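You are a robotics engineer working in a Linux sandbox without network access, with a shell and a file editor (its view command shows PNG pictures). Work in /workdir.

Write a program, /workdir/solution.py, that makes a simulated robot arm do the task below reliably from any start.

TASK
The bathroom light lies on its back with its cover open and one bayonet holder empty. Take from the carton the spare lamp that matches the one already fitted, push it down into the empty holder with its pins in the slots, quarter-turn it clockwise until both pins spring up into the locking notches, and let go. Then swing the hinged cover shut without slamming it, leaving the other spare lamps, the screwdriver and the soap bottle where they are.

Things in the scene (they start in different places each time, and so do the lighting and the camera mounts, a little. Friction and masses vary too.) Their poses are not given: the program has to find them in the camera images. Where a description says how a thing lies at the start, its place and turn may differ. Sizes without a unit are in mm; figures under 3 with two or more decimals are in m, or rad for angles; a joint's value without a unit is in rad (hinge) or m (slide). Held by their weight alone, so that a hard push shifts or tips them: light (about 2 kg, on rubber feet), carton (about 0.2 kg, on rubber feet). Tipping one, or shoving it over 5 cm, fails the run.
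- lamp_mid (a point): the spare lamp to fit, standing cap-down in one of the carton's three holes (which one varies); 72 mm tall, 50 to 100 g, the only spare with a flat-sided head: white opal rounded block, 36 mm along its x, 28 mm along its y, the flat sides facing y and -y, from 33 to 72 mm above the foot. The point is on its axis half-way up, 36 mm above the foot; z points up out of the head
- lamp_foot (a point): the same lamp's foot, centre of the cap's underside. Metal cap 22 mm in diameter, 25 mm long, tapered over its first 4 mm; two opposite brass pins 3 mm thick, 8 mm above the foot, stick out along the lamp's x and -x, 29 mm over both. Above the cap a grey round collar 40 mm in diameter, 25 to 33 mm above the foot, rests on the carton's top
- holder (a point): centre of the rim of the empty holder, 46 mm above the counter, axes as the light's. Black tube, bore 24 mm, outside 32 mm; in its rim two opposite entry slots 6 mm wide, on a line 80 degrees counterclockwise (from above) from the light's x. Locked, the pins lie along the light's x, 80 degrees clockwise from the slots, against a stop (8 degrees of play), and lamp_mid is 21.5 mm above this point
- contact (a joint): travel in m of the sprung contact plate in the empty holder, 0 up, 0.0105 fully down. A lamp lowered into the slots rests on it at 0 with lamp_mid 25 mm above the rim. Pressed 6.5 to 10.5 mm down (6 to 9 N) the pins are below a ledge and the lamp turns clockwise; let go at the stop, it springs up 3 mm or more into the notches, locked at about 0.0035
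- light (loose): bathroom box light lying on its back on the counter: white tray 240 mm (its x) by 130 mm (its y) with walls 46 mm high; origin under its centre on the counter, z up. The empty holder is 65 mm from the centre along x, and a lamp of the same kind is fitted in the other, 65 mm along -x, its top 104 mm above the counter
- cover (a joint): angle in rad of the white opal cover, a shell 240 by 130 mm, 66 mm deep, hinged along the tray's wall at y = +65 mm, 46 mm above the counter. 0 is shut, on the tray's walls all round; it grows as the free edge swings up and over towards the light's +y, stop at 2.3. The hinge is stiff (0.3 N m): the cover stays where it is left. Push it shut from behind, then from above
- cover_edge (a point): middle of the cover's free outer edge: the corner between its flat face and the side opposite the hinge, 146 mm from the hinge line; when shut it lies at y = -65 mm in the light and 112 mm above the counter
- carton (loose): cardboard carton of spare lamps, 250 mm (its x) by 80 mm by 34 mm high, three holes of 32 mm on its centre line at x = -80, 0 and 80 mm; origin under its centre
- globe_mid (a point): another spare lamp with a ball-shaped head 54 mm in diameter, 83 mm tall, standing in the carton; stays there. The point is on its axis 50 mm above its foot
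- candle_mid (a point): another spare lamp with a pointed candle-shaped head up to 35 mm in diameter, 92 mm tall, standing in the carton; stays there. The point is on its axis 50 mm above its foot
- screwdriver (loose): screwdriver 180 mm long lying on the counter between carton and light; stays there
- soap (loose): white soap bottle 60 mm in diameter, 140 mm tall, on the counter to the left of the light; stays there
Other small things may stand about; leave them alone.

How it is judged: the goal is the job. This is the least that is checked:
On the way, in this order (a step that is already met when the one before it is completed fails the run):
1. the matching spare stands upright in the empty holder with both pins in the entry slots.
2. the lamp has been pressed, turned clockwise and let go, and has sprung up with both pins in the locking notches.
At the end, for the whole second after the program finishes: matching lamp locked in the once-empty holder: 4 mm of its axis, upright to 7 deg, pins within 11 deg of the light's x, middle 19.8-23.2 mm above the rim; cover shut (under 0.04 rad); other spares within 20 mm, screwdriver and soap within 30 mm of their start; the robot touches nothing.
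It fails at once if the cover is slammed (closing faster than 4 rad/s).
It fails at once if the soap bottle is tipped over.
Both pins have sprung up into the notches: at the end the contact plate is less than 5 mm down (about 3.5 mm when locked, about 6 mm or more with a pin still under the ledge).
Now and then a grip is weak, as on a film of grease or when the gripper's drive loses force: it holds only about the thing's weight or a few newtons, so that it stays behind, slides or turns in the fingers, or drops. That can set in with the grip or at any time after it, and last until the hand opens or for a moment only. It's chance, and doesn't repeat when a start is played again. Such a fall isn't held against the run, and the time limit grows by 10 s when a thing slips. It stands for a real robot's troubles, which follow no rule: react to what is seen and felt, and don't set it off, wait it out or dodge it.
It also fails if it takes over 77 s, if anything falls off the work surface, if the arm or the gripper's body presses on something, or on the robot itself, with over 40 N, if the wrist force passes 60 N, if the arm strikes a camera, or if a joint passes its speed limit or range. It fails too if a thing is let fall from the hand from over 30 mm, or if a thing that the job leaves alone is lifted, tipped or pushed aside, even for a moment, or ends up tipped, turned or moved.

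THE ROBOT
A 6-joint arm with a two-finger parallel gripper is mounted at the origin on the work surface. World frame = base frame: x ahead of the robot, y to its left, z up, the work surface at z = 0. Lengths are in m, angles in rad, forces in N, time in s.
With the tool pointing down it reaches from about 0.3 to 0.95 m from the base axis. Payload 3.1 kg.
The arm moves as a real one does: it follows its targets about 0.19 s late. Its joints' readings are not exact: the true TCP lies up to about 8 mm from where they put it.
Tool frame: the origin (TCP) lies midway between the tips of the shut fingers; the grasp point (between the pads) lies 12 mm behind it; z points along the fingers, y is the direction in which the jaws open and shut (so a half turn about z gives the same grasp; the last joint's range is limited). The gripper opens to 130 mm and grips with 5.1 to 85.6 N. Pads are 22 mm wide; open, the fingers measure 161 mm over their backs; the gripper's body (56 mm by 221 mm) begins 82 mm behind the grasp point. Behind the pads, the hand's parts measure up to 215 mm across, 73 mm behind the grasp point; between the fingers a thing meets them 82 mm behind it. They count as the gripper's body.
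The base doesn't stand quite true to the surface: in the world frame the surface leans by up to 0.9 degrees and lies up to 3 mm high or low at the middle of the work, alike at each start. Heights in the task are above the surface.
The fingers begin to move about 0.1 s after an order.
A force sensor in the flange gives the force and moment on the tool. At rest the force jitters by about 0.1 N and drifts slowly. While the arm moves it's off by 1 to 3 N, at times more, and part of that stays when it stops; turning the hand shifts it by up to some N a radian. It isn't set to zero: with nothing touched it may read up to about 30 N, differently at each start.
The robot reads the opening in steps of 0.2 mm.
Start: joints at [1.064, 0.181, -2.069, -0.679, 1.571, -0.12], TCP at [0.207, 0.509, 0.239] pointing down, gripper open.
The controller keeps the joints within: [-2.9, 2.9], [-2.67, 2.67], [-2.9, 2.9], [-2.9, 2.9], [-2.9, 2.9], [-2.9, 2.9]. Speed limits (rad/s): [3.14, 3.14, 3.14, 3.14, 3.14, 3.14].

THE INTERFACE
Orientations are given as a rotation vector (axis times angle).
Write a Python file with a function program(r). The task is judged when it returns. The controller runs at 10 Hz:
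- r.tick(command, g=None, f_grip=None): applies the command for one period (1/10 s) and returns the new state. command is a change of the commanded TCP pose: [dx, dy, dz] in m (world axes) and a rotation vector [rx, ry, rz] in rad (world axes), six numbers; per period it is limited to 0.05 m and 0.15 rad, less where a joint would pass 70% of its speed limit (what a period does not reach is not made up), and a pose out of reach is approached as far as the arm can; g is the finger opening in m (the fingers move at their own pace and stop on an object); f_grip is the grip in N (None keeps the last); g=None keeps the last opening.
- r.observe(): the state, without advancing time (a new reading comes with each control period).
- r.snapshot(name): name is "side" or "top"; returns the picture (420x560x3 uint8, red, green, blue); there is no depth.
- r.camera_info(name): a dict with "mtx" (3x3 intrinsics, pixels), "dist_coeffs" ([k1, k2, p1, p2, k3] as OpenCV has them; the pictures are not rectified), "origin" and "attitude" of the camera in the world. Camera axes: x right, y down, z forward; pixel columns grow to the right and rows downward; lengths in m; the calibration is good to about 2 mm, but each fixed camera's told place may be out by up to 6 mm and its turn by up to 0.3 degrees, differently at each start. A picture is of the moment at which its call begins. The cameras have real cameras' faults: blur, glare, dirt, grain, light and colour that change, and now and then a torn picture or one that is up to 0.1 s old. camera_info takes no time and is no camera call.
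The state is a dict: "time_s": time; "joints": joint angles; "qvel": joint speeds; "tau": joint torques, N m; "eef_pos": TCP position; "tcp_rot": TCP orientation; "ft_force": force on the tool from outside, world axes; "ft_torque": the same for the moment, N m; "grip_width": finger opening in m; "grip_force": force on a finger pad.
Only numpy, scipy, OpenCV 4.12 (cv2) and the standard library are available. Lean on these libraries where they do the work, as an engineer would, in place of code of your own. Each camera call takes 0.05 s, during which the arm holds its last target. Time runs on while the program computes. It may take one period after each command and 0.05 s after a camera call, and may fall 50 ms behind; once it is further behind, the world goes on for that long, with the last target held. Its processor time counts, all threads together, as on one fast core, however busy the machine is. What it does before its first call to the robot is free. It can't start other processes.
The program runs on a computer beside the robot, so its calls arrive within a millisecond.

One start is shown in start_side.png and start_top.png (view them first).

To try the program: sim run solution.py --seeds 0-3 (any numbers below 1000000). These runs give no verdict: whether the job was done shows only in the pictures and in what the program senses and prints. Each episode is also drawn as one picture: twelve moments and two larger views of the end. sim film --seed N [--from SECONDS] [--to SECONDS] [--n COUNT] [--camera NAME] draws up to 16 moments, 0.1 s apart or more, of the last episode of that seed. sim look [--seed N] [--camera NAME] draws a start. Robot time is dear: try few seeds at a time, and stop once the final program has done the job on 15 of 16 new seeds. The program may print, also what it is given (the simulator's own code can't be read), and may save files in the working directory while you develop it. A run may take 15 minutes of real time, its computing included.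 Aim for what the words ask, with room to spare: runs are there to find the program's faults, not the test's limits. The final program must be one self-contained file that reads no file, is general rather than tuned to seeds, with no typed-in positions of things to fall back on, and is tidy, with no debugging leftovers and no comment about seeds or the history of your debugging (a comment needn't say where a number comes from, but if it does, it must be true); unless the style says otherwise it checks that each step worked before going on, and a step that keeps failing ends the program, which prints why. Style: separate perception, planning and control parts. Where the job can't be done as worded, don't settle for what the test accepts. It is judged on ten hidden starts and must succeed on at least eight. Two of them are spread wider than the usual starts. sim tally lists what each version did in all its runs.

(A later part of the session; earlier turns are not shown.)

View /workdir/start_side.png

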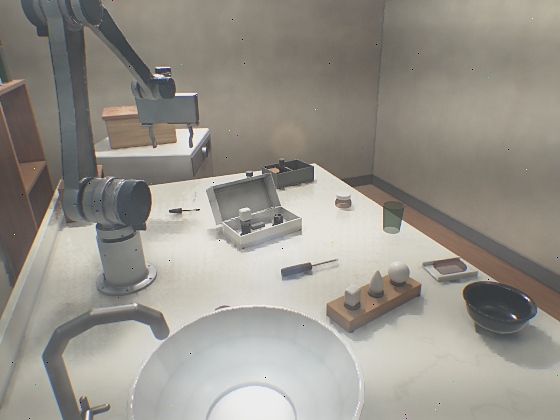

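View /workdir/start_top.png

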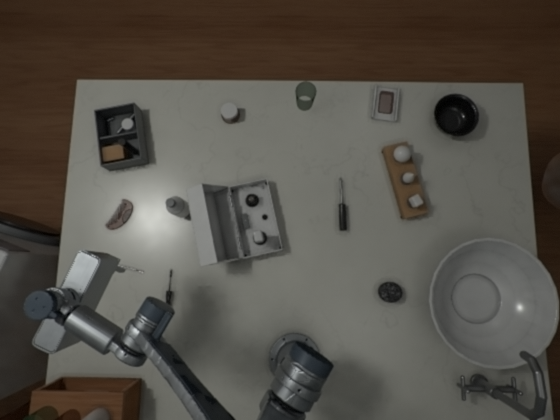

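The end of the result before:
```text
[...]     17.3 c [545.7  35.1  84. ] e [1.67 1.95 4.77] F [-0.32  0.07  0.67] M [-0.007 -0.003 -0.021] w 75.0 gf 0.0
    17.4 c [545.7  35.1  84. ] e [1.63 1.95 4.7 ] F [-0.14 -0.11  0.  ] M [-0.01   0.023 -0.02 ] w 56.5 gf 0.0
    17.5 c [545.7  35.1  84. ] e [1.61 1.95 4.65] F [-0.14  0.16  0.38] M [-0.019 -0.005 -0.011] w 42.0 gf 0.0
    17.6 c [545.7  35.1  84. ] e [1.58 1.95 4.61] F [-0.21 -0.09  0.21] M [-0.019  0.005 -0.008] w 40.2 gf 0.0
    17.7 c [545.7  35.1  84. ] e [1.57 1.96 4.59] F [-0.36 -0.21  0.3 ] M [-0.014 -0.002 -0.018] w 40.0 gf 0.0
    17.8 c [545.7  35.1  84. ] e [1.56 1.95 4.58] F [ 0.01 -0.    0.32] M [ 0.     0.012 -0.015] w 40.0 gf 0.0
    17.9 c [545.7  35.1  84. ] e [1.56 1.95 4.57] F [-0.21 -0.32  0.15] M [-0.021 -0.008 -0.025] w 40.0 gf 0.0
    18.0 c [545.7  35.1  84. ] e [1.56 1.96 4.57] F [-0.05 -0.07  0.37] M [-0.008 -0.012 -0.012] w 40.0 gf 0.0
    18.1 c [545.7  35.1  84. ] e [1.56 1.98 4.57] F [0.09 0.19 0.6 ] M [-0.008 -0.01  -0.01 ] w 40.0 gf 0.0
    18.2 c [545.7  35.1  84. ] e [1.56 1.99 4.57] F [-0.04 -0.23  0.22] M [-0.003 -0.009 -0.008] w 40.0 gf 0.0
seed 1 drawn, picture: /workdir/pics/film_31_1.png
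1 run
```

```bash
cd /workdir; cat > dev/ctl.py <<'E'


@dataclass
class Scene:
    light: Light
    spare: np.ndarray       # x, y, yaw
    others: list
    soap: np.ndarray


def look(r, count=5):
    frames = {"top": [], "side": []}
    for _ in range(count):
        for name in frames:
            frames[name].append(r.snapshot(name))
    return frames


def survey(r, frames):
    top, side = (View(r.camera_info(name), frames[name]) for name in ("top", "side"))
    light = find_light(top, side)
    soap = find_soap(top, side, light)
    spare, *others = find_spare(top, side, find_carton(top))
    return Scene(light, spare, others, soap)


# -------------------------------------------------------------------- planning
# A hand pose is (x, y, z, yaw, tilt): the fingers point down, the jaws open across the heading yaw,
# and tilt turns the hand about the line between the jaws.

PERIOD = 0.1
PAD_HALF_WIDTH = 11 * MM
GRIP_DEPTH = 21 * MM                # fingertips below the lamp's top: keeps the hand's body above the cover
FOOT_BELOW_TCP = LAMP_HEIGHT - GRIP_DEPTH
TRAVEL_Z = 0.17
SLOT_ANGLE = np.radians(80)
REST_FOOT = 35 * MM                 # height of a lamp's foot on the unpressed contact plate
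PLATE_TRAVEL = 10.5 * MM


def pose_at(point, yaw, tilt=0.0):
    return np.array([*point, yaw, tilt])


def lifted(pose, rise):
    return pose + (0, 0, rise, 0, 0)


def at_height(pose, z):
    return lifted(pose, z - pose[2])


def attitude(pose):
    return Rotation.from_euler("ZYX", (pose[3], pose[4], np.pi))


def trajectory(poses, speed, turn_speed=1.2, blend=4):
    """One pose per period along a polyline, with rounded corners and gentle ends."""
    samples = [poses[0]]
    for a, b in zip(poses, poses[1:]):
        seconds = max(np.linalg.norm(b[:3] - a[:3]) / speed, np.linalg.norm(b[3:] - a[3:]) / turn_speed)
        samples.extend(np.linspace(a, b, int(np.ceil(seconds / PERIOD)) + 1)[1:])
    padded = np.pad(samples, ((blend - 1, blend - 1), (0, 0)), mode="edge")
    return np.lib.stride_tricks.sliding_window_view(padded, blend, axis=0).mean(-1)[1:]


def push_place(light, soap):
    """Place along the cover's edge, near its middle, where the fingers keep well clear of the soap."""
    def clearance(x):
        behind = cover_point(x, 2 * TRAY_HALF[1], COVER_DEPTH, light.cover) + (0, 25 * MM, 0)
        return np.linalg.norm(light.world(behind)[:2] - soap) - SOAP_RADIUS
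    return max(np.arange(-90, 91, 10) * MM, key=lambda x: min(clearance(x), 80 * MM) - 0.05 * abs(x))


def push_pose(light, x, angle):
    """Hand pose whose shut fingers hold the cover at an angle: their side behind it, later their tips on it."""
    width, inset = 2 * TRAY_HALF[1], 20 * MM
    if angle > np.pi / 2:
        contact = cover_point(x, width, COVER_DEPTH, angle) - inset * UP
    else:
        contact = cover_point(x, width - inset, COVER_DEPTH, angle)
    return pose_at(light.world(contact + (0, PAD_HALF_WIDTH, 0)), light.yaw + np.pi / 2)


# --------------------------------------------------------------------- control

class Arm:
    """Motion and touch primitives on top of the 10 Hz interface."""

    def __init__(self, r):
        self.r = r
        self.state = r.observe()
        self.target = None
        self.adopt()
        self.zero = self.wrench()

    @property
    def pose(self):
        yaw, tilt, _ = Rotation.from_rotvec(self.state["tcp_rot"]).as_euler("ZYX")
        return pose_at(self.state["eef_pos"], yaw if self.target is None else self.target[3] + wrap(yaw - self.target[3]), tilt)

    @property
    def width(self):
        return self.state["grip_width"]

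    def adopt(self):
        """Take the pose at rest as the commanded one, which the interface does not report."""
        self.state = self.r.observe()
        self.target = self.pose
        self.attitude = Rotation.from_rotvec(self.state["tcp_rot"])

    def wrench(self):
        return np.r_[self.state["ft_force"], self.state["ft_torque"]]

    @property
    def support(self):
        """Upward force on the hand since the last tare."""
        return (self.wrench() - self.zero)[2]

    @property
    def twist(self):
        """Counterclockwise moment on the hand since the last tare."""
        return (self.wrench() - self.zero)[5]

    def side_force(self, lever=0.21):
        """Level force at the fingers, from the moments, which are much steadier than the force readings."""
        moment = (self.wrench() - self.zero)[3:]
        return np.array([-moment[1], moment[0], 0]) / lever

    def step(self, pose=None, opening=None, grip=None):
        pose = self.target if pose is None else np.array(pose, float)
        turned = attitude(pose)
        command = np.r_[pose[:3] - self.target[:3], (turned * self.attitude.inv()).as_rotvec()]
        self.state = self.r.tick(command, opening, grip)
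        self.target, self.attitude = pose, turned

    def wait(self, periods, opening=None, grip=None):
        for _ in range(periods):
            self.step(opening=opening, grip=grip)

    def move(self, *poses, speed=0.3, turn_speed=1.2, opening=None, stop=None):
        """Pass through the poses; returns False if stop() ended the move early."""
        for pose in trajectory([self.target, *poses], speed, turn_speed):
            self.step(pose, opening)
            if stop and stop():
                return False
        return True

    def settle(self):
        """Wait for the arm to catch up with its target, then take the present load as zero."""
        loads = []
        for _ in range(10):
            self.step()
            loads.append(self.wrench())
            if len(loads) >= 3 and np.abs((self.pose - self.target) * (1, 1, 1, 0.1, 0.1)).max() < 0.8 * MM:
                break
        self.zero = np.mean(loads[-3:], 0)

    def touch_down(self, travel, force, speed=0.01):
        """Sink until the hand is borne with `force`; returns the fingertips' height, or None if nothing is met."""
        for _ in range(round(travel / (speed * PERIOD))):
            self.step(lifted(self.target, -speed * PERIOD))
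            if self.support > force:
                height = self.pose[2]
                self.step(at_height(self.target, height + 3 * MM))
                return height
        return None

    def feel_middle(self, thickness):
        """Close until a finger touches a fixed thing; returns its middle's place on the line between the jaws."""
        opening = self.width
        while opening > thickness - 16 * MM:
            opening -= 4 * MM
            self.step(opening=opening, grip=5.1)
            if self.state["grip_force"] > 0.2:
                across = heading(self.target[3] + np.pi / 2)
                return self.pose[:3] + np.sign(self.side_force() @ across) * (self.width - thickness) / 2 * across
        return None


class Job:
    def __init__(self, r):
        self.r = r
        self.arm = Arm(r)
        frames = look(r)
        self.arm.step(lifted(self.arm.target, 5 * MM), opening=0.0, grip=20)
        self.scene = survey(r, frames)
        self.arm.wait(2)
        self.arm.adopt()
        self.light = self.scene.light

    def note(self, text):
        print(f"{self.arm.state['time_s']:5.1f} s  {text}")

    def register(self):
        """Touch the fitted lamp from three sides, to take out the cameras' and the arm's errors."""
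        arm, light = self.arm, self.light
        seen = light.world((-HOLDER_X, 0, FITTED_TOP))
        above = pose_at(seen + 14 * MM * UP, light.yaw + np.pi / 2)
        arm.move(at_height(above, 0.24), above, speed=0.35)
        arm.settle()
        top = arm.touch_down(30 * MM, 2.0)
        if top is None:
            raise Failure("the fitted lamp is not where it was seen")
        felt = np.r_[seen[:2], top]
        arm.move(at_height(above, top + 5 * MM))
        arm.wait(2, opening=80 * MM)
        for yaw, thickness in ((light.yaw + np.pi / 2, 2 * HEAD_HALF[0]), (light.yaw, 2 * HEAD_HALF[1])):
            arm.move(pose_at(felt - 11 * MM * UP, yaw), opening=80 * MM, turn_speed=1.45)
            arm.step(opening=thickness + 32 * MM)
            arm.settle()
            middle = arm.feel_middle(thickness)
            if middle is None:
                raise Failure("the fingers did not meet the fitted lamp")
            across = heading(yaw + np.pi / 2)
            felt += (middle - felt) @ across * across
            arm.wait(2, opening=80 * MM)
        self.offset = felt - seen
        light.x, light.y, light.z = (light.x, light.y, 0) + self.offset
        self.note(f"touch corrects the cameras by {np.round(self.offset / MM, 1)} mm")

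    def pick(self):
        arm = self.arm
        x, y, yaw = self.scene.spare
        grasp = pose_at((x, y, CARTON_TOP - CAP_LENGTH + FOOT_BELOW_TCP) + self.offset, wrap(yaw, np.pi))
        arm.move(at_height(arm.target, 0.14), at_height(grasp, 0.14), lifted(grasp, 35 * MM), opening=56 * MM)
        arm.move(grasp, speed=0.1)
        arm.settle()
        for opening in np.arange(50, 16, -5) * MM:
            arm.step(opening=opening, grip=8)
        arm.wait(3, opening=0.0, grip=45)
        self.note(f"gripped {arm.width / MM:.1f} mm, {arm.state['grip_force']:.0f} N, side {arm.side_force().round(2)} {((arm.pose-arm.target)*1e3).round(1)}")
        arm.move(lifted(grasp, 35 * MM), speed=0.08)

    def insert(self):
        arm, light = self.arm, self.light
        holder = light.world((HOLDER_X, 0, RIM_Z))
        above = pose_at(holder + (FOOT_BELOW_TCP + 9 * MM) * UP, light.yaw + SLOT_ANGLE)
        arm.move(at_height(arm.target, TRAVEL_Z), at_height(above, TRAVEL_Z), lifted(above, 10 * MM), speed=0.25)
        arm.move(above)
        arm.settle()
        self.note(f"insert from {above.round(4)} holder {holder.round(4)}")
        stalled = 0
        while stalled < 12:
            foot = arm.pose[2] - FOOT_BELOW_TCP - light.z
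            limit = 5 if foot > REST_FOOT - 2 * MM else 11
            give = np.clip(arm.side_force(0.25) * 0.05 * MM, -0.4 * MM, 0.4 * MM)
            if arm.support > limit:
                if foot < REST_FOOT - 5 * MM:
                    break
                stalled += 1
                sink = -0.3 * MM
            else:
                sink = 0.8 * MM
            if foot < 15 * MM: break
            arm.step(arm.target + pose_at(give - sink * UP, 0))
        bottom = arm.pose[2]
        self.note(f"stalled {stalled} foot {foot / MM:.1f} offset {((arm.pose[:3]-holder)/MM).round(1)}")
        if stalled >= 12: raise Failure("blocked")
        arm.step(at_height(arm.target, bottom + 1.8 * MM))
        arm.wait(3)
        pivot = holder
        arm_offset = arm.pose[:3] - pivot
        start = arm.target[3]
        turned = 0
        while turned < np.radians(95):
            d = 0.08 if turned < np.radians(62) else 0.02
            turned += d
            give = np.clip(arm.side_force(0.25) * 0.05 * MM, -0.4 * MM, 0.4 * MM)
            pivot = pivot + give
            arm.step(pose_at(pivot + placed(arm_offset, 0, 0, -turned), start - turned))
            if arm.twist > 0.35 and turned > np.radians(60): break
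        self.note(f"stop at {np.degrees(arm.pose[3] - light.yaw):.1f} deg")
        arm.step(np.r_[arm.target[:3], arm.pose[3] + 0.035, 0])
        arm.wait(2)
        for _ in range(14):
            arm.step(lifted(arm.target, 0.6 * MM))
            if arm.support < -2.5: break
        self.note(f"rose {(arm.pose[2] - bottom) / MM:.1f}")
        arm.step(at_height(arm.target, arm.pose[2] - 0.5 * MM))
        arm.wait(4, opening=50 * MM)
        arm.move(lifted(arm.target, 35 * MM), speed=0.15)

    def shut_cover(self):
        arm, light = self.arm, self.light
        x = push_place(light, self.scene.soap + self.offset[:2])
        behind = push_pose(light, x, light.cover) + pose_at(16 * MM * heading(light.yaw + np.pi / 2), 0)
        arm.move(at_height(arm.target, 0.215), at_height(behind, 0.215), lifted(behind, 45 * MM), opening=0.0)
        arm.move(behind, speed=0.08)
        arm.settle()
        self.note(f"push at {x}")
        arc = [push_pose(light, x, angle) for angle in np.linspace(light.cover, 0.08, 12)]
        arm.move(*arc, speed=0.12)
        height = arm.touch_down(20 * MM, 7.0)
        self.note(f"cover top {(height - light.z) / MM:.1f}")
        arm.move(lifted(arm.target, 60 * MM))


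def program(r):
    try:
        job = Job(r)
        job.note(str(job.scene))
        job.register()
        job.pick()
        job.insert()
        job.shut_cover()
    except Failure as failure:
        print("Stopped:", failure)
E
cat > dev/wrap.py <<'E'

_program = program
class _Rec:
    def __init__(s, r): s.r=r; s.log=[]; s.pics=[]
    def tick(s,c,g=None,f=None):
        st=s.r.tick(c,g,f); s.log.append((np.array(c),g,f,st)); return st
    def observe(s): return s.r.observe()
    def camera_info(s,n): return s.r.camera_info(n)
    def snapshot(s,n):
        im=s.r.snapshot(n); s.pics.append((n,len(s.log),im)); return im
def program(r):
    import pickle
    np.set_printoptions(suppress=True,linewidth=200)
    rec=_Rec(r); info={n:r.camera_info(n) for n in('top','side')}
    k=int(info['top']['origin'][0]*1e7)%1000000; print('KEY',k)
    try: _program(rec)
    finally: pickle.dump(dict(log=rec.log,pics=rec.pics,info=info),open(f'/workdir/data/r{k}.pkl','wb'))
E
cat > dev/go.sh <<'E'
cd /workdir; cat dev/perc.py dev/ctl.py > solution.py; cat solution.py ${2:-/dev/null} dev/wrap.py > dev/run.py
sim run dev/run.py --seeds $1 > /tmp/run.log; grep -v KEY /tmp/run.log | sed 's/np.float64//g; s/peaks (.*limit): //'
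python3 - <<'P'
import re,os
for s,k in re.findall(r'seed (\d+):.*?KEY (\d+)',open('/tmp/run.log').read(),re.S):
    if os.path.exists(f'data/r{k}.pkl'): os.rename(f'data/r{k}.pkl',f'data/run{s}.pkl')
P
E
cat > dev/show.py <<'E'
import pickle,sys,numpy as np
from scipy.spatial.transform import Rotation as R
np.set_printoptions(suppress=True,linewidth=200)
d=pickle.load(open(f'/workdir/data/run{sys.argv[1]}.pkl','rb')); a,b=map(float,sys.argv[2:4]); st=int(sys.argv[4]) if len(sys.argv)>4 else 1
L=[l for l in d['log'] if a<=l[3]['time_s']<=b]
f0=np.mean([l[3]['ft_force'] for l in L[:2]],0); m0=np.mean([l[3]['ft_torque'] for l in L[:2]],0)
for c,g,f,s in L[::st]:
    m=s['ft_torque']-m0
    print('%.1f'%s['time_s'],'p %.1f %.1f %.1f'%tuple(s['eef_pos']*1e3),'y %.1f'%R.from_rotvec(s['tcp_rot']).as_euler('ZYX',True)[0],'Fz %.1f'%(s['ft_force']-f0)[2],'S %.1f %.1f'%(-m[1]/.24,m[0]/.24),'T %.2f'%m[2],'w %.1f %.1f'%(s['grip_width']*1e3,s['grip_force']))
E
bash dev/go.sh 1
```

```text
seed 1: ran (41.97 s, 1.37 s of it while the program computed)
  {'wrist_N': 21.17, 'joint_speed': 0.46}
  printed:
      2.2 s  Scene(light=Light(x=(0.6089770909531204), y=(0.05010278052911739), yaw=(0.2321853452947772), cover=(2.0941705074216004), z=0.0), spare=array([ 0.4266518 , -0.20950235,  0.22752625]), others=[array([ 0.34660995, -0.22195345,  0.24011149]), array([ 0.5045567 , -0.19645875,  0.0076055 ])], soap=array([0.42171458, 0.35061268]))
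     12.3 s  touch corrects the cameras by [ 3.6 -3.4 -0.6] mm
     16.0 s  gripped 27.7 mm, 45 N, side [ 0.09 -0.2   0.  ] [-0.5 -1.2  0.2 -0.2  3.3]
     20.0 s  insert from [0.6758 0.0616 0.1054 1.6284 0.    ] holder [0.6758 0.0616 0.0454]
     25.2 s  stalled 10 foot 28.0 offset [-0.6 -2.2 33. ]
     29.7 s  stop at -13.0 deg
     31.4 s  rose 7.4
     36.2 s  push at 0.0
     40.2 s  cover top 113.8
seed 1 drawn, picture: /workdir/pics/film_32_1.png
1 run
```

View /workdir/pics/film_32_1.png

```bash
cd /workdir; python3 dev/show.py 1 19.8 32.2; python3 dev/show.py 1 36 40.6 2
```

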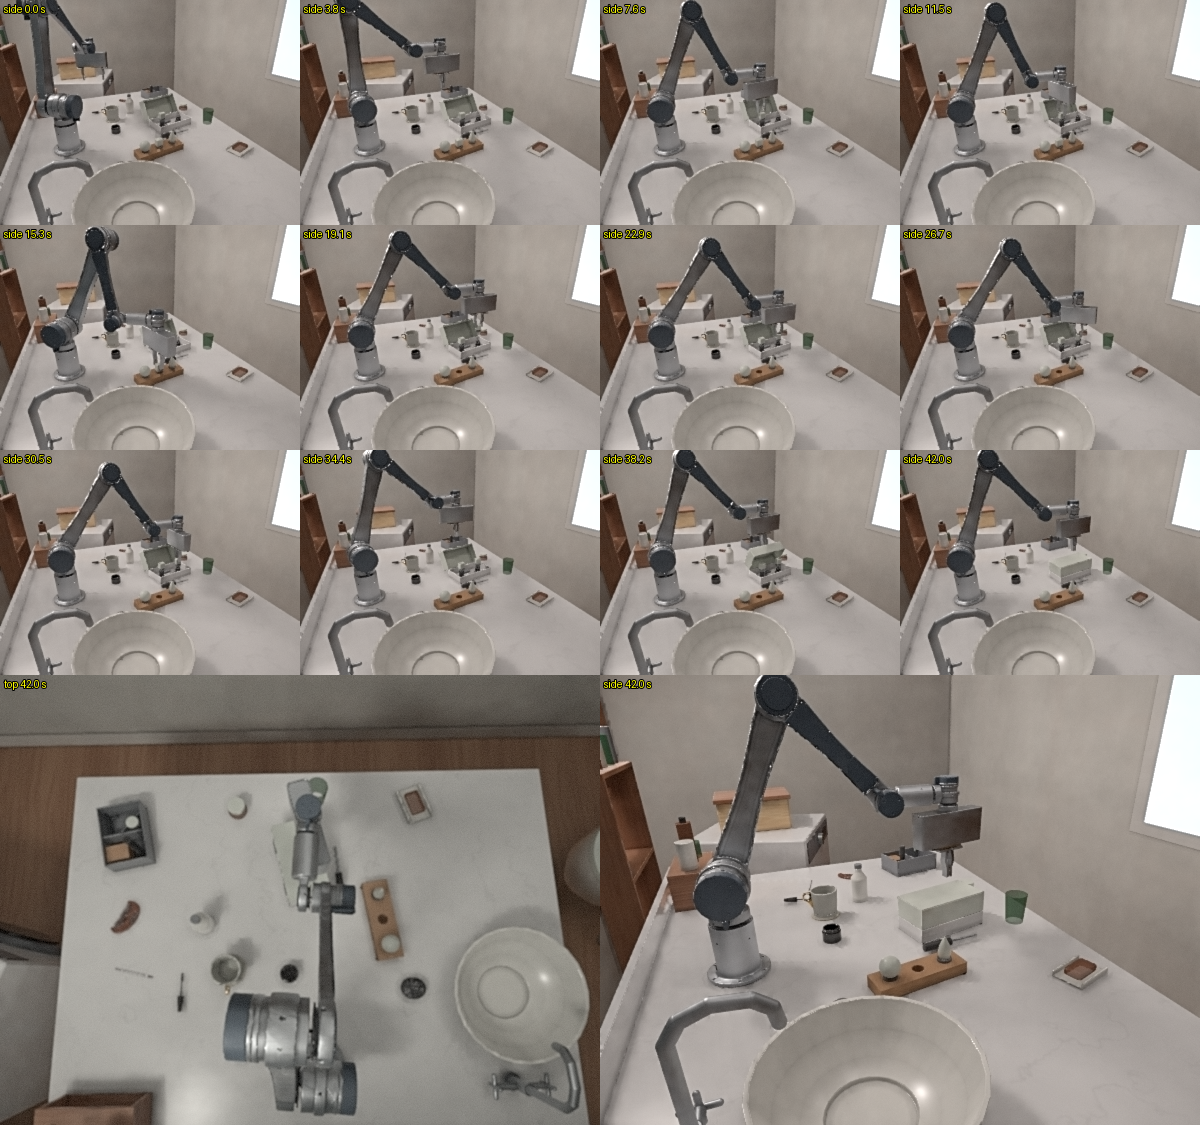

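```text
19.9 p 675.9 61.6 106.3 y 93.3 Fz -0.2 S 0.0 -0.0 T 0.00 w 27.7 44.8
20.0 p 675.9 61.6 105.8 y 93.3 Fz 0.2 S -0.0 0.0 T -0.00 w 27.7 44.8
20.1 p 675.9 61.6 105.6 y 93.3 Fz 0.4 S 0.0 -0.0 T -0.01 w 27.7 44.8
20.2 p 675.9 61.6 105.1 y 93.3 Fz 0.0 S -0.0 -0.0 T -0.01 w 27.7 44.8
20.3 p 675.9 61.6 104.4 y 93.3 Fz -0.1 S -0.1 0.0 T 0.01 w 27.7 44.8
20.4 p 675.8 61.6 103.6 y 93.3 Fz -0.0 S -0.1 -0.0 T -0.01 w 27.7 44.8
20.5 p 675.8 61.6 102.8 y 93.3 Fz -0.2 S 0.0 -0.0 T -0.00 w 27.7 44.8
20.6 p 675.8 61.6 102.0 y 93.3 Fz 0.2 S 0.1 0.0 T -0.03 w 27.7 44.8
20.7 p 675.8 61.6 101.2 y 93.3 Fz 0.2 S 0.0 0.0 T -0.02 w 27.7 44.8
20.8 p 675.8 61.6 100.4 y 93.3 Fz 0.8 S 0.0 0.1 T -0.03 w 27.7 44.8
20.9 p 675.8 61.6 99.6 y 93.3 Fz 0.4 S -0.0 0.0 T -0.01 w 27.7 44.8
21.0 p 675.8 61.6 98.8 y 93.3 Fz 0.7 S -0.2 -0.1 T -0.01 w 27.7 44.8
21.1 p 675.8 61.0 98.0 y 93.3 Fz 0.9 S -0.3 -0.1 T -0.02 w 27.7 44.8
21.2 p 675.8 60.6 97.2 y 93.3 Fz 1.5 S -1.2 -0.6 T -0.02 w 27.7 44.8
21.3 p 675.7 60.5 96.6 y 93.3 Fz 4.0 S -3.8 -1.2 T -0.01 w 27.7 44.8
21.4 p 675.6 60.0 95.7 y 93.2 Fz 2.6 S -4.7 -0.8 T -0.01 w 27.7 44.8
21.5 p 675.2 59.8 94.2 y 93.2 Fz 1.1 S -3.2 -0.6 T -0.00 w 27.7 44.8
21.6 p 675.1 60.0 93.4 y 93.2 Fz 1.4 S -3.6 -1.1 T -0.01 w 27.7 44.8
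21.7 p 675.0 60.3 92.8 y 93.2 Fz 1.8 S -3.9 -1.8 T -0.00 w 27.7 44.8
21.8 p 674.9 60.4 92.1 y 93.2 Fz 1.8 S -4.1 -2.4 T -0.01 w 27.7 44.8
21.9 p 674.9 60.6 91.5 y 93.3 Fz 2.1 S -4.1 -2.8 T -0.02 w 27.7 44.8
22.0 p 674.8 60.6 90.8 y 93.3 Fz 1.4 S -3.8 -3.1 T -0.01 w 27.7 44.8
22.1 p 674.7 60.7 90.1 y 93.3 Fz 1.5 S -3.3 -3.3 T -0.01 w 27.7 44.8
22.2 p 674.7 60.7 89.4 y 93.3 Fz 1.4 S -2.8 -3.4 T -0.00 w 27.7 44.8
22.3 p 674.6 60.7 88.8 y 93.3 Fz 2.5 S -2.9 -3.4 T -0.03 w 27.7 44.8
22.4 p 674.6 60.7 88.2 y 93.3 Fz 3.1 S -2.4 -3.5 T -0.01 w 27.7 44.8
22.5 p 674.5 60.8 87.5 y 93.3 Fz 3.8 S -1.7 -3.7 T -0.01 w 27.7 44.8
22.6 p 674.5 60.8 86.8 y 93.3 Fz 3.9 S -1.2 -3.5 T -0.02 w 27.7 44.8
22.7 p 674.4 60.8 86.0 y 93.4 Fz 4.5 S -0.9 -3.4 T -0.01 w 27.7 44.8
22.8 p 674.3 60.9 85.2 y 93.4 Fz 5.2 S -0.4 -3.3 T -0.03 w 27.7 44.8
22.9 p 674.2 60.9 84.4 y 93.4 Fz 5.3 S 0.1 -2.7 T -0.01 w 27.7 44.8
23.0 p 674.1 60.8 84.0 y 93.4 Fz 5.4 S 0.7 -1.9 T -0.01 w 27.7 44.8
23.1 p 674.1 60.7 84.0 y 93.4 Fz 5.4 S 1.1 -1.0 T -0.03 w 27.7 44.8
23.2 p 674.1 60.6 84.0 y 93.4 Fz 5.4 S 1.2 -0.1 T -0.01 w 27.7 44.8
23.3 p 674.0 60.6 83.9 y 93.4 Fz 5.4 S 1.2 -0.5 T 0.02 w 27.7 44.8
23.4 p 673.9 60.6 83.9 y 93.4 Fz 5.5 S 1.2 -0.2 T -0.01 w 27.7 44.8
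23.5 p 673.5 60.7 83.6 y 93.4 Fz 5.7 S 1.7 -0.5 T -0.00 w 27.7 44.8
23.6 p 673.3 60.6 83.5 y 93.4 Fz 5.0 S 2.1 -0.3 T -0.00 w 27.7 44.8
23.7 p 673.1 60.4 83.8 y 93.4 Fz 4.8 S 1.9 -0.2 T -0.02 w 27.7 44.8
23.8 p 672.9 60.2 84.2 y 93.4 Fz 4.5 S 1.9 -0.1 T -0.02 w 27.7 44.8
23.9 p 672.9 60.2 84.2 y 93.3 Fz 4.6 S 1.8 -0.1 T -0.00 w 27.7 44.8
24.0 p 673.0 60.1 84.2 y 93.3 Fz 4.6 S 1.5 -0.1 T -0.02 w 27.7 44.8
24.1 p 673.0 60.1 84.2 y 93.3 Fz 4.4 S 0.4 -0.1 T -0.01 w 27.7 44.8
24.2 p 673.2 60.0 83.6 y 93.3 Fz 5.2 S -1.2 0.5 T -0.01 w 27.7 44.8
24.3 p 673.5 59.8 82.8 y 93.3 Fz 5.9 S -1.2 0.5 T -0.01 w 27.7 44.8
24.4 p 673.9 59.7 82.4 y 93.3 Fz 5.9 S -1.2 0.5 T -0.02 w 27.7 44.8
24.5 p 674.1 59.6 82.0 y 93.3 Fz 6.3 S -1.4 0.4 T 0.00 w 27.7 44.8
24.6 p 674.3 59.6 81.5 y 93.3 Fz 6.4 S -1.5 0.3 T 0.00 w 27.7 44.8
24.7 p 674.6 59.5 81.1 y 93.3 Fz 6.9 S -1.6 0.2 T -0.00 w 27.7 44.8
24.8 p 674.9 59.5 80.6 y 93.3 Fz 7.3 S -2.1 0.0 T 0.01 w 27.7 44.8
24.9 p 675.0 59.5 80.0 y 93.3 Fz 8.1 S -3.6 -0.0 T -0.01 w 27.7 44.8
25.0 p 675.1 59.5 79.3 y 93.3 Fz 8.6 S -5.5 -0.1 T -0.00 w 27.7 44.8
25.1 p 675.1 59.5 78.7 y 93.3 Fz 9.3 S -5.9 0.0 T -0.01 w 27.7 44.8
25.2 p 675.2 59.4 78.4 y 93.3 Fz 14.6 S -9.0 0.1 T -0.01 w 27.7 44.8
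25.3 p 675.2 59.4 78.3 y 93.3 Fz 16.7 S -9.8 0.2 T 0.01 w 27.7 44.8
25.4 p 675.1 59.4 78.5 y 93.3 Fz 9.2 S -5.7 0.0 T 0.00 w 27.7 44.8
25.5 p 674.9 59.5 79.2 y 93.3 Fz 7.9 S -2.1 0.3 T -0.01 w 27.7 44.8
25.6 p 674.9 59.5 79.7 y 93.3 Fz 7.4 S -1.0 0.3 T -0.01 w 27.7 44.8
25.7 p 674.8 59.5 79.9 y 93.1 Fz 7.6 S -0.4 0.3 T -0.01 w 27.7 44.8
25.8 p 674.8 59.5 79.8 y 91.0 Fz 7.4 S -1.7 0.1 T 0.02 w 27.7 44.8
25.9 p 674.8 59.6 79.8 y 87.4 Fz 7.4 S -3.1 0.8 T 0.02 w 27.7 44.8
26.0 p 674.6 59.6 79.7 y 83.2 Fz 8.1 S -4.0 1.3 T -0.02 w 27.7 44.8
26.1 p 674.5 59.7 79.6 y 78.8 Fz 8.1 S -5.4 1.9 T 0.00 w 27.7 44.8
26.2 p 674.4 59.7 79.5 y 74.2 Fz 7.7 S -6.8 2.3 T 0.01 w 27.7 44.8
26.3 p 674.3 59.8 79.4 y 69.6 Fz 7.9 S -8.4 2.5 T -0.02 w 27.7 44.8
26.4 p 674.1 59.9 79.3 y 65.1 Fz 7.8 S -7.2 2.6 T -0.02 w 27.7 44.8
26.5 p 673.9 60.0 79.2 y 60.5 Fz 7.3 S -5.1 2.2 T -0.04 w 27.7 44.8
26.6 p 673.6 60.1 79.1 y 55.9 Fz 7.1 S -3.3 1.4 T -0.06 w 27.7 44.8
26.7 p 673.5 60.1 79.3 y 51.3 Fz 7.9 S -2.9 1.0 T -0.07 w 27.7 44.8
26.8 p 673.4 60.3 79.4 y 46.7 Fz 8.7 S -2.5 0.9 T -0.07 w 27.7 44.8
26.9 p 673.2 60.5 79.4 y 42.1 Fz 7.9 S -2.4 0.9 T -0.07 w 27.7 44.8
27.0 p 673.0 60.7 79.5 y 37.5 Fz 7.6 S -2.4 0.7 T -0.06 w 27.7 44.8
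27.1 p 672.9 60.8 79.5 y 33.1 Fz 8.2 S -2.1 0.7 T -0.08 w 27.7 44.8
27.2 p 672.9 60.9 79.6 y 30.1 Fz 7.7 S -2.0 0.5 T -0.10 w 27.7 44.8
27.3 p 672.8 61.0 79.6 y 28.2 Fz 7.3 S -1.8 0.3 T -0.09 w 27.7 44.8
27.4 p 672.8 61.0 79.7 y 26.8 Fz 7.5 S -1.6 0.3 T -0.10 w 27.7 44.8
27.5 p 672.8 61.1 79.7 y 25.5 Fz 7.0 S -1.4 0.3 T -0.09 w 27.7 44.8
27.6 p 672.7 61.1 79.8 y 24.3 Fz 7.3 S -1.2 0.2 T -0.10 w 27.7 44.8
27.7 p 672.7 61.2 79.8 y 23.1 Fz 7.9 S -1.1 0.2 T -0.11 w 27.7 44.8
27.8 p 672.7 61.2 79.8 y 22.0 Fz 7.7 S -1.1 0.2 T -0.08 w 27.7 44.8
27.9 p 672.6 61.3 79.8 y 20.8 Fz 7.2 S -1.0 0.3 T -0.08 w 27.7 44.8
28.0 p 672.6 61.3 79.8 y 19.7 Fz 7.3 S -1.0 0.2 T -0.10 w 27.7 44.8
28.1 p 672.6 61.4 79.8 y 18.6 Fz 7.5 S -1.0 0.2 T -0.09 w 27.7 44.8
28.2 p 672.5 61.4 79.9 y 17.4 Fz 7.3 S -0.9 0.2 T -0.10 w 27.7 44.8
28.3 p 672.5 61.5 79.9 y 16.3 Fz 7.4 S -0.9 0.1 T -0.10 w 27.7 44.8
28.4 p 672.5 61.5 79.9 y 15.1 Fz 7.3 S -0.9 0.1 T -0.10 w 27.7 44.8
28.5 p 672.4 61.5 79.9 y 14.0 Fz 7.7 S -0.9 0.2 T -0.10 w 27.7 44.8
28.6 p 672.4 61.6 79.9 y 12.8 Fz 7.1 S -0.8 0.2 T -0.10 w 27.7 44.8
28.7 p 672.4 61.6 79.9 y 11.7 Fz 6.9 S -0.8 0.2 T -0.10 w 27.7 44.8
28.8 p 672.4 61.6 79.9 y 10.5 Fz 7.5 S -0.8 0.2 T -0.10 w 27.7 44.8
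28.9 p 672.4 61.7 79.9 y 9.4 Fz 7.4 S -0.8 0.2 T -0.11 w 27.7 44.8
29.0 p 672.4 61.7 79.9 y 8.2 Fz 6.9 S -0.7 0.2 T -0.09 w 27.7 44.8
29.1 p 672.3 61.7 79.9 y 7.1 Fz 7.1 S -0.6 0.3 T -0.07 w 27.7 44.8
29.2 p 672.3 61.8 79.9 y 6.0 Fz 7.2 S -0.6 0.3 T -0.07 w 27.7 44.8
29.3 p 672.3 62.0 79.9 y 4.8 Fz 7.0 S -0.5 0.3 T -0.05 w 27.7 44.8
29.4 p 672.3 62.1 79.9 y 3.7 Fz 7.2 S -0.4 0.5 T -0.03 w 27.7 44.8
29.5 p 672.3 62.2 79.9 y 2.5 Fz 7.0 S -0.3 0.6 T 0.00 w 27.7 44.7
29.6 p 672.3 62.3 79.9 y 1.4 Fz 7.1 S -0.2 0.6 T 0.08 w 27.7 44.7
29.7 p 672.4 62.6 80.0 y 0.3 Fz 5.8 S 1.7 1.6 T 0.01 w 27.7 44.7
29.8 p 672.4 62.7 80.0 y -0.5 Fz 6.0 S 1.0 1.5 T 0.02 w 27.7 44.7
29.9 p 672.4 62.6 80.0 y 0.4 Fz 7.0 S 1.0 0.7 T -0.04 w 27.7 44.8
30.0 p 672.4 62.6 80.1 y 1.4 Fz 7.1 S 1.0 0.2 T -0.06 w 27.7 44.8
30.1 p 672.4 62.5 80.1 y 1.8 Fz 7.2 S 0.9 0.2 T -0.06 w 27.7 44.8
30.2 p 672.4 62.5 80.1 y 2.0 Fz 4.6 S 1.4 0.2 T -0.06 w 27.7 44.8
30.3 p 672.2 62.5 80.6 y 2.1 Fz 3.3 S 2.7 0.2 T -0.03 w 27.7 44.7
30.4 p 672.0 62.5 81.5 y 2.2 Fz 3.3 S 4.5 0.2 T -0.03 w 27.7 44.7
30.5 p 671.7 62.6 82.5 y 2.2 Fz 3.5 S 5.7 0.2 T -0.02 w 27.7 44.8
30.6 p 670.6 62.4 82.6 y 2.2 Fz 5.1 S 1.0 -0.8 T 0.03 w 27.7 44.7
30.7 p 670.2 62.1 82.8 y 2.2 Fz 2.6 S 2.7 -0.1 T 0.03 w 27.7 44.7
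30.8 p 670.1 62.0 83.1 y 2.1 Fz 1.0 S 4.1 0.2 T 0.02 w 27.7 44.7
30.9 p 669.9 62.1 83.7 y 2.1 Fz 0.8 S 5.4 -1.6 T 0.03 w 27.7 44.7
31.0 p 669.8 62.1 84.2 y 2.1 Fz 0.2 S 6.2 -2.0 T 0.01 w 27.7 44.7
31.1 p 669.7 62.1 84.7 y 2.1 Fz -0.1 S 7.2 -2.1 T -0.02 w 27.7 44.7
31.2 p 669.6 62.1 85.2 y 2.1 Fz -0.2 S 7.0 -1.8 T -0.01 w 27.7 44.7
31.3 p 669.3 62.2 85.5 y 2.1 Fz -0.7 S 6.9 -1.5 T -0.01 w 27.7 44.7
31.4 p 668.9 62.3 85.8 y 2.2 Fz -1.3 S 6.6 -1.2 T -0.01 w 27.7 44.7
31.5 p 668.7 62.4 85.9 y 2.2 Fz -1.3 S 6.0 -1.3 T -0.02 w 27.7 44.7
31.6 p 668.7 62.4 85.9 y 2.2 Fz -1.1 S 6.0 -1.3 T -0.02 w 27.7 44.7
31.7 p 668.4 63.9 85.8 y 2.2 Fz 0.7 S -0.1 0.3 T -0.10 w 44.1 0.0
31.8 p 668.2 66.3 85.5 y 2.4 Fz 0.4 S -0.4 0.2 T -0.11 w 49.3 0.0
31.9 p 668.5 66.2 85.3 y 2.4 Fz 1.1 S -0.3 0.3 T -0.12 w 49.8 0.0
32.0 p 668.6 66.5 85.1 y 2.4 Fz 0.7 S -0.4 1.3 T -0.11 w 50.0 0.0
32.1 p 668.6 66.1 85.1 y 2.4 Fz 0.3 S -0.1 0.4 T -0.12 w 50.0 0.0
32.2 p 668.3 65.6 88.0 y 2.4 Fz 0.2 S -0.4 0.4 T -0.09 w 50.0 0.0
36.1 p 563.3 255.1 105.9 y 103.3 Fz 0.1 S 0.1 -0.0 T 0.00 w 0.4 0.0
36.3 p 563.4 255.1 105.2 y 103.3 Fz 0.1 S 0.0 0.0 T 0.00 w 0.4 0.0
36.5 p 563.6 252.5 104.7 y 103.4 Fz 0.3 S 0.0 0.1 T 0.02 w 0.4 0.0
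36.7 p 566.6 242.7 107.3 y 103.4 Fz 0.3 S 0.1 -0.0 T 0.00 w 0.4 0.0
36.9 p 567.8 233.6 116.9 y 103.5 Fz 1.1 S -0.3 6.4 T -0.00 w 0.4 3.8
37.1 p 569.8 221.8 128.6 y 103.5 Fz 2.9 S -1.7 6.8 T -0.02 w 0.4 4.2
37.3 p 573.2 209.2 140.5 y 103.3 Fz 5.5 S -2.4 7.0 T 0.01 w 0.4 4.5
37.5 p 576.9 195.2 151.2 y 103.2 Fz 8.9 S -3.8 7.3 T -0.02 w 0.4 4.9
37.7 p 581.5 177.8 160.8 y 103.2 Fz 8.5 S -2.8 6.9 T 0.02 w 0.4 4.4
37.9 p 587.0 157.1 168.8 y 103.2 Fz 10.6 S -3.3 5.3 T 0.01 w 0.4 4.5
38.1 p 592.9 134.1 173.4 y 103.1 Fz 11.1 S -2.7 3.3 T -0.02 w 0.4 4.4
38.3 p 598.6 110.3 174.3 y 103.1 Fz 8.3 S 1.0 1.8 T 0.01 w 0.4 3.2
38.5 p 604.2 87.0 170.8 y 103.3 Fz 10.0 S 0.6 -0.2 T 0.02 w 0.4 3.4
38.7 p 609.9 63.9 162.7 y 103.2 Fz 7.4 S -0.2 -1.1 T -0.01 w 0.4 2.6
38.9 p 614.8 43.0 150.2 y 103.1 Fz 4.6 S 2.5 -1.6 T 0.01 w 0.4 2.3
39.1 p 618.1 27.0 135.2 y 103.1 Fz 3.2 S 2.5 -1.3 T 0.02 w 0.4 1.7
39.3 p 619.0 19.3 124.0 y 103.2 Fz 4.0 S 1.8 -3.2 T 0.02 w 0.4 2.0
39.5 p 619.1 18.3 119.4 y 103.2 Fz 4.5 S 0.9 -3.9 T -0.02 w 0.4 2.2
39.7 p 619.1 18.5 116.9 y 103.3 Fz 4.8 S 0.8 -4.1 T -0.01 w 0.4 2.2
39.9 p 619.2 18.6 114.9 y 103.3 Fz 5.0 S 0.9 -4.3 T 0.01 w 0.4 2.3
40.1 p 619.4 18.2 113.2 y 103.2 Fz 8.0 S -1.3 -7.6 T 0.00 w 0.4 4.0
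40.3 p 618.9 18.8 112.7 y 103.0 Fz 2.5 S 1.9 -2.4 T -0.01 w 0.4 1.6
40.5 p 616.7 22.7 125.5 y 103.3 Fz -0.6 S 0.1 -0.1 T 0.00 w 0.4 0.0
```

```bash
cd /workdir; cat > dev/show.py <<'E'
import pickle,sys,numpy as np
from scipy.spatial.transform import Rotation as R
np.set_printoptions(suppress=True,linewidth=200)
d=pickle.load(open(f'/workdir/data/run{sys.argv[1]}.pkl','rb')); a,b=map(float,sys.argv[2:4]); st=int(sys.argv[4]) if len(sys.argv)>4 else 1
p=d['log'][2][3]['eef_pos'].copy(); Q=R.from_rotvec(d['log'][2][3]['tcp_rot']); L=[]
for c,g,f,s in d['log'][3:]:
    p=p+c[:3]; Q=R.from_rotvec(c[3:])*Q
    if a<=s['time_s']<=b: L.append((p,Q,s))
f0=np.mean([l[2]['ft_force'] for l in L[:2]],0); m0=np.mean([l[2]['ft_torque'] for l in L[:2]],0)
for p,Q,s in L[::st]:
    m=s['ft_torque']-m0; q=R.from_rotvec(s['tcp_rot'])
    print('%.1f'%s['time_s'],'p %.1f %.1f %.1f'%tuple(s['eef_pos']*1e3),'e %.1f %.1f %.1f'%tuple((s['eef_pos']-p)*1e3),'r %.1f %.1f %.1f'%tuple((q*Q.inv()).as_rotvec(True)),'y %.1f'%q.as_euler('ZYX',True)[0],'Fz %.1f'%(s['ft_force']-f0)[2],'S %.1f %.1f'%(-m[1]/.24,m[0]/.24),'T %.2f'%m[2],'w %.1f %.0f'%(s['grip_width']*1e3,s['grip_force']),*( [s['tau'].round(1)] if len(sys.argv)>5 else []))
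E
python3 dev/show.py 1 19.8 32.5 3 t; sim film --seed 1 --from 25 --to 33 --n 4 --camera top
```

```text
19.9 p 675.9 61.6 106.3 e 0.1 -0.0 0.9 r -0.0 -0.0 -0.0 y 93.3 Fz -0.2 S 0.0 -0.0 T 0.00 w 27.7 45 [  1.5 -27.9   9.7  -5.8   0.2  -0.3]
20.2 p 675.9 61.6 105.1 e 0.1 0.0 1.4 r 0.0 -0.0 -0.0 y 93.3 Fz 0.0 S -0.0 -0.0 T -0.01 w 27.7 45 [  1.5 -27.4   9.5  -5.7   0.2  -0.3]
20.5 p 675.8 61.6 102.8 e 0.0 0.0 1.5 r 0.0 -0.0 -0.0 y 93.3 Fz -0.2 S 0.0 -0.0 T -0.00 w 27.7 45 [  1.5 -27.6   9.5  -5.7   0.2  -0.3]
20.8 p 675.8 61.6 100.4 e 0.0 0.0 1.5 r 0.0 -0.0 -0.0 y 93.3 Fz 0.8 S 0.0 0.1 T -0.03 w 27.7 45 [  1.5 -27.6   9.4  -5.7   0.3  -0.3]
21.1 p 675.8 61.0 98.0 e 0.0 -0.6 1.5 r -0.1 0.0 -0.0 y 93.3 Fz 0.9 S -0.3 -0.1 T -0.02 w 27.7 45 [  1.5 -27.6   9.4  -5.7   0.3  -0.3]
21.4 p 675.6 60.0 95.7 e 0.0 -1.6 1.6 r -0.1 0.0 -0.1 y 93.2 Fz 2.6 S -4.7 -0.8 T -0.01 w 27.7 45 [  2.1 -25.4  10.2  -6.4   0.5  -0.3]
21.7 p 675.0 60.3 92.8 e 0.0 -1.1 1.0 r -0.1 0.1 -0.1 y 93.2 Fz 1.8 S -3.9 -1.8 T -0.00 w 27.7 45 [  2.5 -27.8  10.7  -6.6   0.8  -0.3]
22.0 p 674.8 60.6 90.8 e 0.4 -0.5 1.4 r -0.1 0.0 -0.0 y 93.3 Fz 1.4 S -3.8 -3.1 T -0.01 w 27.7 45 [  3.4 -27.7  10.5  -6.5   1.2  -0.3]
22.3 p 674.6 60.7 88.8 e 0.7 0.1 1.9 r -0.0 -0.1 -0.0 y 93.3 Fz 2.5 S -2.9 -3.4 T -0.03 w 27.7 45 [  3.1 -26.8   9.6  -6.1   1.3  -0.3]
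22.6 p 674.5 60.8 86.8 e 0.9 0.7 2.2 r -0.0 -0.1 0.0 y 93.3 Fz 3.9 S -1.2 -3.5 T -0.02 w 27.7 45 [  1.5 -25.9   8.4  -5.4   1.3  -0.3]
22.9 p 674.2 60.9 84.4 e 0.7 1.3 1.1 r 0.0 -0.1 0.1 y 93.4 Fz 5.3 S 0.1 -2.7 T -0.01 w 27.7 45 [ -0.6 -25.1   7.3  -4.7   1.1  -0.3]
23.2 p 674.1 60.6 84.0 e 0.5 1.2 -0.2 r 0.1 -0.1 0.1 y 93.4 Fz 5.4 S 1.2 -0.1 T -0.01 w 27.7 45 [ -1.9 -27.2   6.8  -3.5   0.3  -0.3]
23.5 p 673.5 60.7 83.6 e -0.2 1.4 -1.5 r 0.1 0.0 0.1 y 93.4 Fz 5.7 S 1.7 -0.5 T -0.00 w 27.7 45 [ -1.9 -34.9   8.1  -2.1  -0.2  -0.3]
23.8 p 672.9 60.2 84.2 e -1.1 1.0 -0.7 r 0.0 0.1 0.1 y 93.4 Fz 4.5 S 1.9 -0.1 T -0.02 w 27.7 45 [ -2.  -36.2  11.4  -2.1  -0.3  -0.3]
24.1 p 673.0 60.1 84.2 e -1.3 0.8 1.7 r 0.2 0.1 0.0 y 93.3 Fz 4.4 S 0.4 -0.1 T -0.01 w 27.7 45 [ -2.2 -24.7  13.7  -4.7  -0.3  -0.3]
24.4 p 673.9 59.7 82.4 e -0.3 0.3 1.2 r 0.1 0.0 0.0 y 93.3 Fz 5.9 S -1.2 0.5 T -0.02 w 27.7 45 [ -2.6 -24.6  14.   -4.9  -0.4  -0.3]
24.7 p 674.6 59.5 81.1 e 0.7 0.1 2.3 r 0.0 -0.1 0.0 y 93.3 Fz 6.9 S -1.6 0.2 T -0.00 w 27.7 45 [ -2.4 -24.2  11.7  -4.9  -0.3  -0.2]
25.0 p 675.1 59.5 79.3 e 1.5 0.1 3.0 r 0.0 -0.1 0.0 y 93.3 Fz 8.6 S -5.5 -0.1 T -0.00 w 27.7 45 [ -2.4 -23.6   8.6  -5.5  -0.3  -0.2]
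25.3 p 675.2 59.4 78.3 e 2.1 -0.0 -1.9 r -0.0 -0.2 0.0 y 93.3 Fz 16.7 S -9.8 0.2 T 0.01 w 27.7 45 [ -2.4 -24.8   8.   -5.1  -0.2  -0.2]
25.6 p 674.9 59.5 79.7 e 1.8 0.1 -0.5 r 0.0 -0.2 0.0 y 93.3 Fz 7.4 S -1.0 0.3 T -0.01 w 27.7 45 [ -2.4 -34.8  10.4  -2.2  -0.3  -0.2]
25.9 p 674.8 59.6 79.8 e 0.5 -0.3 0.0 r 0.0 -0.1 7.9 y 87.4 Fz 7.4 S -3.1 0.8 T 0.02 w 27.7 45 [ -1.6 -28.5  14.1  -2.7  -0.3   0.3]
26.2 p 674.4 59.7 79.5 e 1.2 -0.7 -0.2 r 0.1 -0.1 8.4 y 74.2 Fz 7.7 S -6.8 2.3 T 0.01 w 27.7 45 [ -0.5 -31.   11.6  -3.5  -0.3   0.4]
26.5 p 673.9 60.0 79.2 e 2.0 -1.2 -0.6 r 0.1 -0.0 8.4 y 60.5 Fz 7.3 S -5.1 2.2 T -0.04 w 27.7 45 [  0.2 -35.4   8.4  -4.8  -0.3   0.3]
26.8 p 673.4 60.3 79.4 e 2.2 -1.7 -0.3 r 0.0 -0.0 8.4 y 46.7 Fz 8.7 S -2.5 0.9 T -0.07 w 27.7 45 [  1.  -35.    7.3  -4.8  -0.3   0.3]
27.1 p 672.9 60.8 79.5 e 2.2 -1.7 -0.2 r 0.0 -0.1 5.1 y 33.1 Fz 8.2 S -2.1 0.7 T -0.08 w 27.7 45 [  1.2 -34.9   7.1  -4.7  -0.3   0.3]
27.4 p 672.8 61.0 79.7 e 2.3 -1.7 -0.0 r 0.0 -0.1 2.2 y 26.8 Fz 7.5 S -1.6 0.3 T -0.10 w 27.7 45 [  1.5 -34.8   6.8  -4.5  -0.3   0.3]
27.7 p 672.7 61.2 79.8 e 2.4 -1.7 0.1 r 0.0 -0.1 2.0 y 23.1 Fz 7.9 S -1.1 0.2 T -0.11 w 27.7 45 [  1.5 -34.8   6.6  -4.4  -0.3   0.3]
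28.0 p 672.6 61.3 79.8 e 2.4 -1.8 0.1 r 0.0 -0.1 2.0 y 19.7 Fz 7.3 S -1.0 0.2 T -0.10 w 27.7 45 [  1.5 -34.8   6.5  -4.4  -0.3   0.3]
28.3 p 672.5 61.5 79.9 e 2.5 -1.8 0.1 r 0.0 -0.1 2.0 y 16.3 Fz 7.4 S -0.9 0.1 T -0.10 w 27.7 45 [  1.6 -34.7   6.5  -4.4  -0.3   0.3]
28.6 p 672.4 61.6 79.9 e 2.5 -1.9 0.2 r 0.0 -0.1 2.0 y 12.8 Fz 7.1 S -0.8 0.2 T -0.10 w 27.7 45 [  1.6 -34.7   6.5  -4.3  -0.2   0.3]
28.9 p 672.4 61.7 79.9 e 2.5 -1.9 0.2 r -0.0 -0.1 2.0 y 9.4 Fz 7.4 S -0.8 0.2 T -0.11 w 27.7 45 [  1.6 -34.7   6.4  -4.3  -0.3   0.3]
29.2 p 672.3 61.8 79.9 e 2.5 -1.9 0.2 r -0.0 -0.2 2.0 y 6.0 Fz 7.2 S -0.6 0.3 T -0.07 w 27.7 45 [  1.6 -34.8   6.4  -4.3  -0.3   0.3]
29.5 p 672.3 62.2 79.9 e 2.5 -1.7 0.2 r 0.0 -0.2 2.1 y 2.5 Fz 7.0 S -0.3 0.6 T 0.00 w 27.7 45 [  1.4 -34.8   6.3  -4.3  -0.3   0.4]
29.8 p 672.4 62.7 80.0 e 2.6 -1.4 0.3 r 0.0 -0.2 -2.8 y -0.5 Fz 6.0 S 1.0 1.5 T 0.02 w 27.7 45 [  0.9 -34.7   6.5  -4.   -0.3   0.4]
30.1 p 672.4 62.5 80.1 e 2.6 -1.6 -0.3 r 0.0 -0.2 -0.4 y 1.8 Fz 7.2 S 0.9 0.2 T -0.06 w 27.7 45 [  1.1 -35.4   6.6  -3.9  -0.3  -0.3]
30.4 p 672.0 62.5 81.5 e 2.1 -1.6 -0.6 r -0.1 -0.2 -0.1 y 2.2 Fz 3.3 S 4.5 0.2 T -0.03 w 27.7 45 [  1.8 -36.6   5.4  -1.6  -0.2  -0.2]
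30.7 p 670.2 62.1 82.8 e 0.4 -2.0 -1.2 r -0.2 -0.0 -0.1 y 2.2 Fz 2.6 S 2.7 -0.1 T 0.03 w 27.7 45 [  1.9 -37.2   6.5  -2.1   0.4  -0.2]
31.0 p 669.8 62.1 84.2 e 0.0 -2.0 -1.5 r -0.1 0.0 -0.1 y 2.1 Fz 0.2 S 6.2 -2.0 T 0.01 w 27.7 45 [  3.4 -38.1   8.   -1.6   0.5  -0.1]
31.3 p 669.3 62.2 85.5 e -0.6 -1.9 -2.0 r -0.1 0.1 -0.1 y 2.1 Fz -0.7 S 6.9 -1.5 T -0.01 w 27.7 45 [  3.1 -38.6   9.6  -1.6   0.5  -0.1]
31.6 p 668.7 62.4 85.9 e -1.1 -1.7 0.7 r -0.1 0.2 -0.1 y 2.2 Fz -1.1 S 6.0 -1.3 T -0.02 w 27.7 45 [  2.9 -30.5   9.   -3.5   0.5  -0.1]
31.9 p 668.5 66.2 85.3 e -1.3 2.1 0.0 r 0.2 0.1 0.1 y 2.4 Fz 1.1 S -0.3 0.3 T -0.12 w 49.8 0 [ -0.2 -27.2  11.4  -5.6  -0.3  -0.3]
32.2 p 668.3 65.6 88.0 e -1.5 1.5 -14.8 r 0.1 0.2 0.1 y 2.4 Fz 0.2 S -0.4 0.4 T -0.09 w 50.0 0 [ -2.2 -41.2  16.2  -3.3  -0.3  -0.3]
32.5 p 670.0 64.3 111.6 e 0.2 0.3 -8.7 r 0.0 -0.0 0.0 y 2.3 Fz 1.2 S -0.4 0.4 T -0.11 w 50.0 0 [ -2.2 -37.2  15.8  -3.1  -0.3  -0.3]
picture: /workdir/pics/part_0_1.png
```

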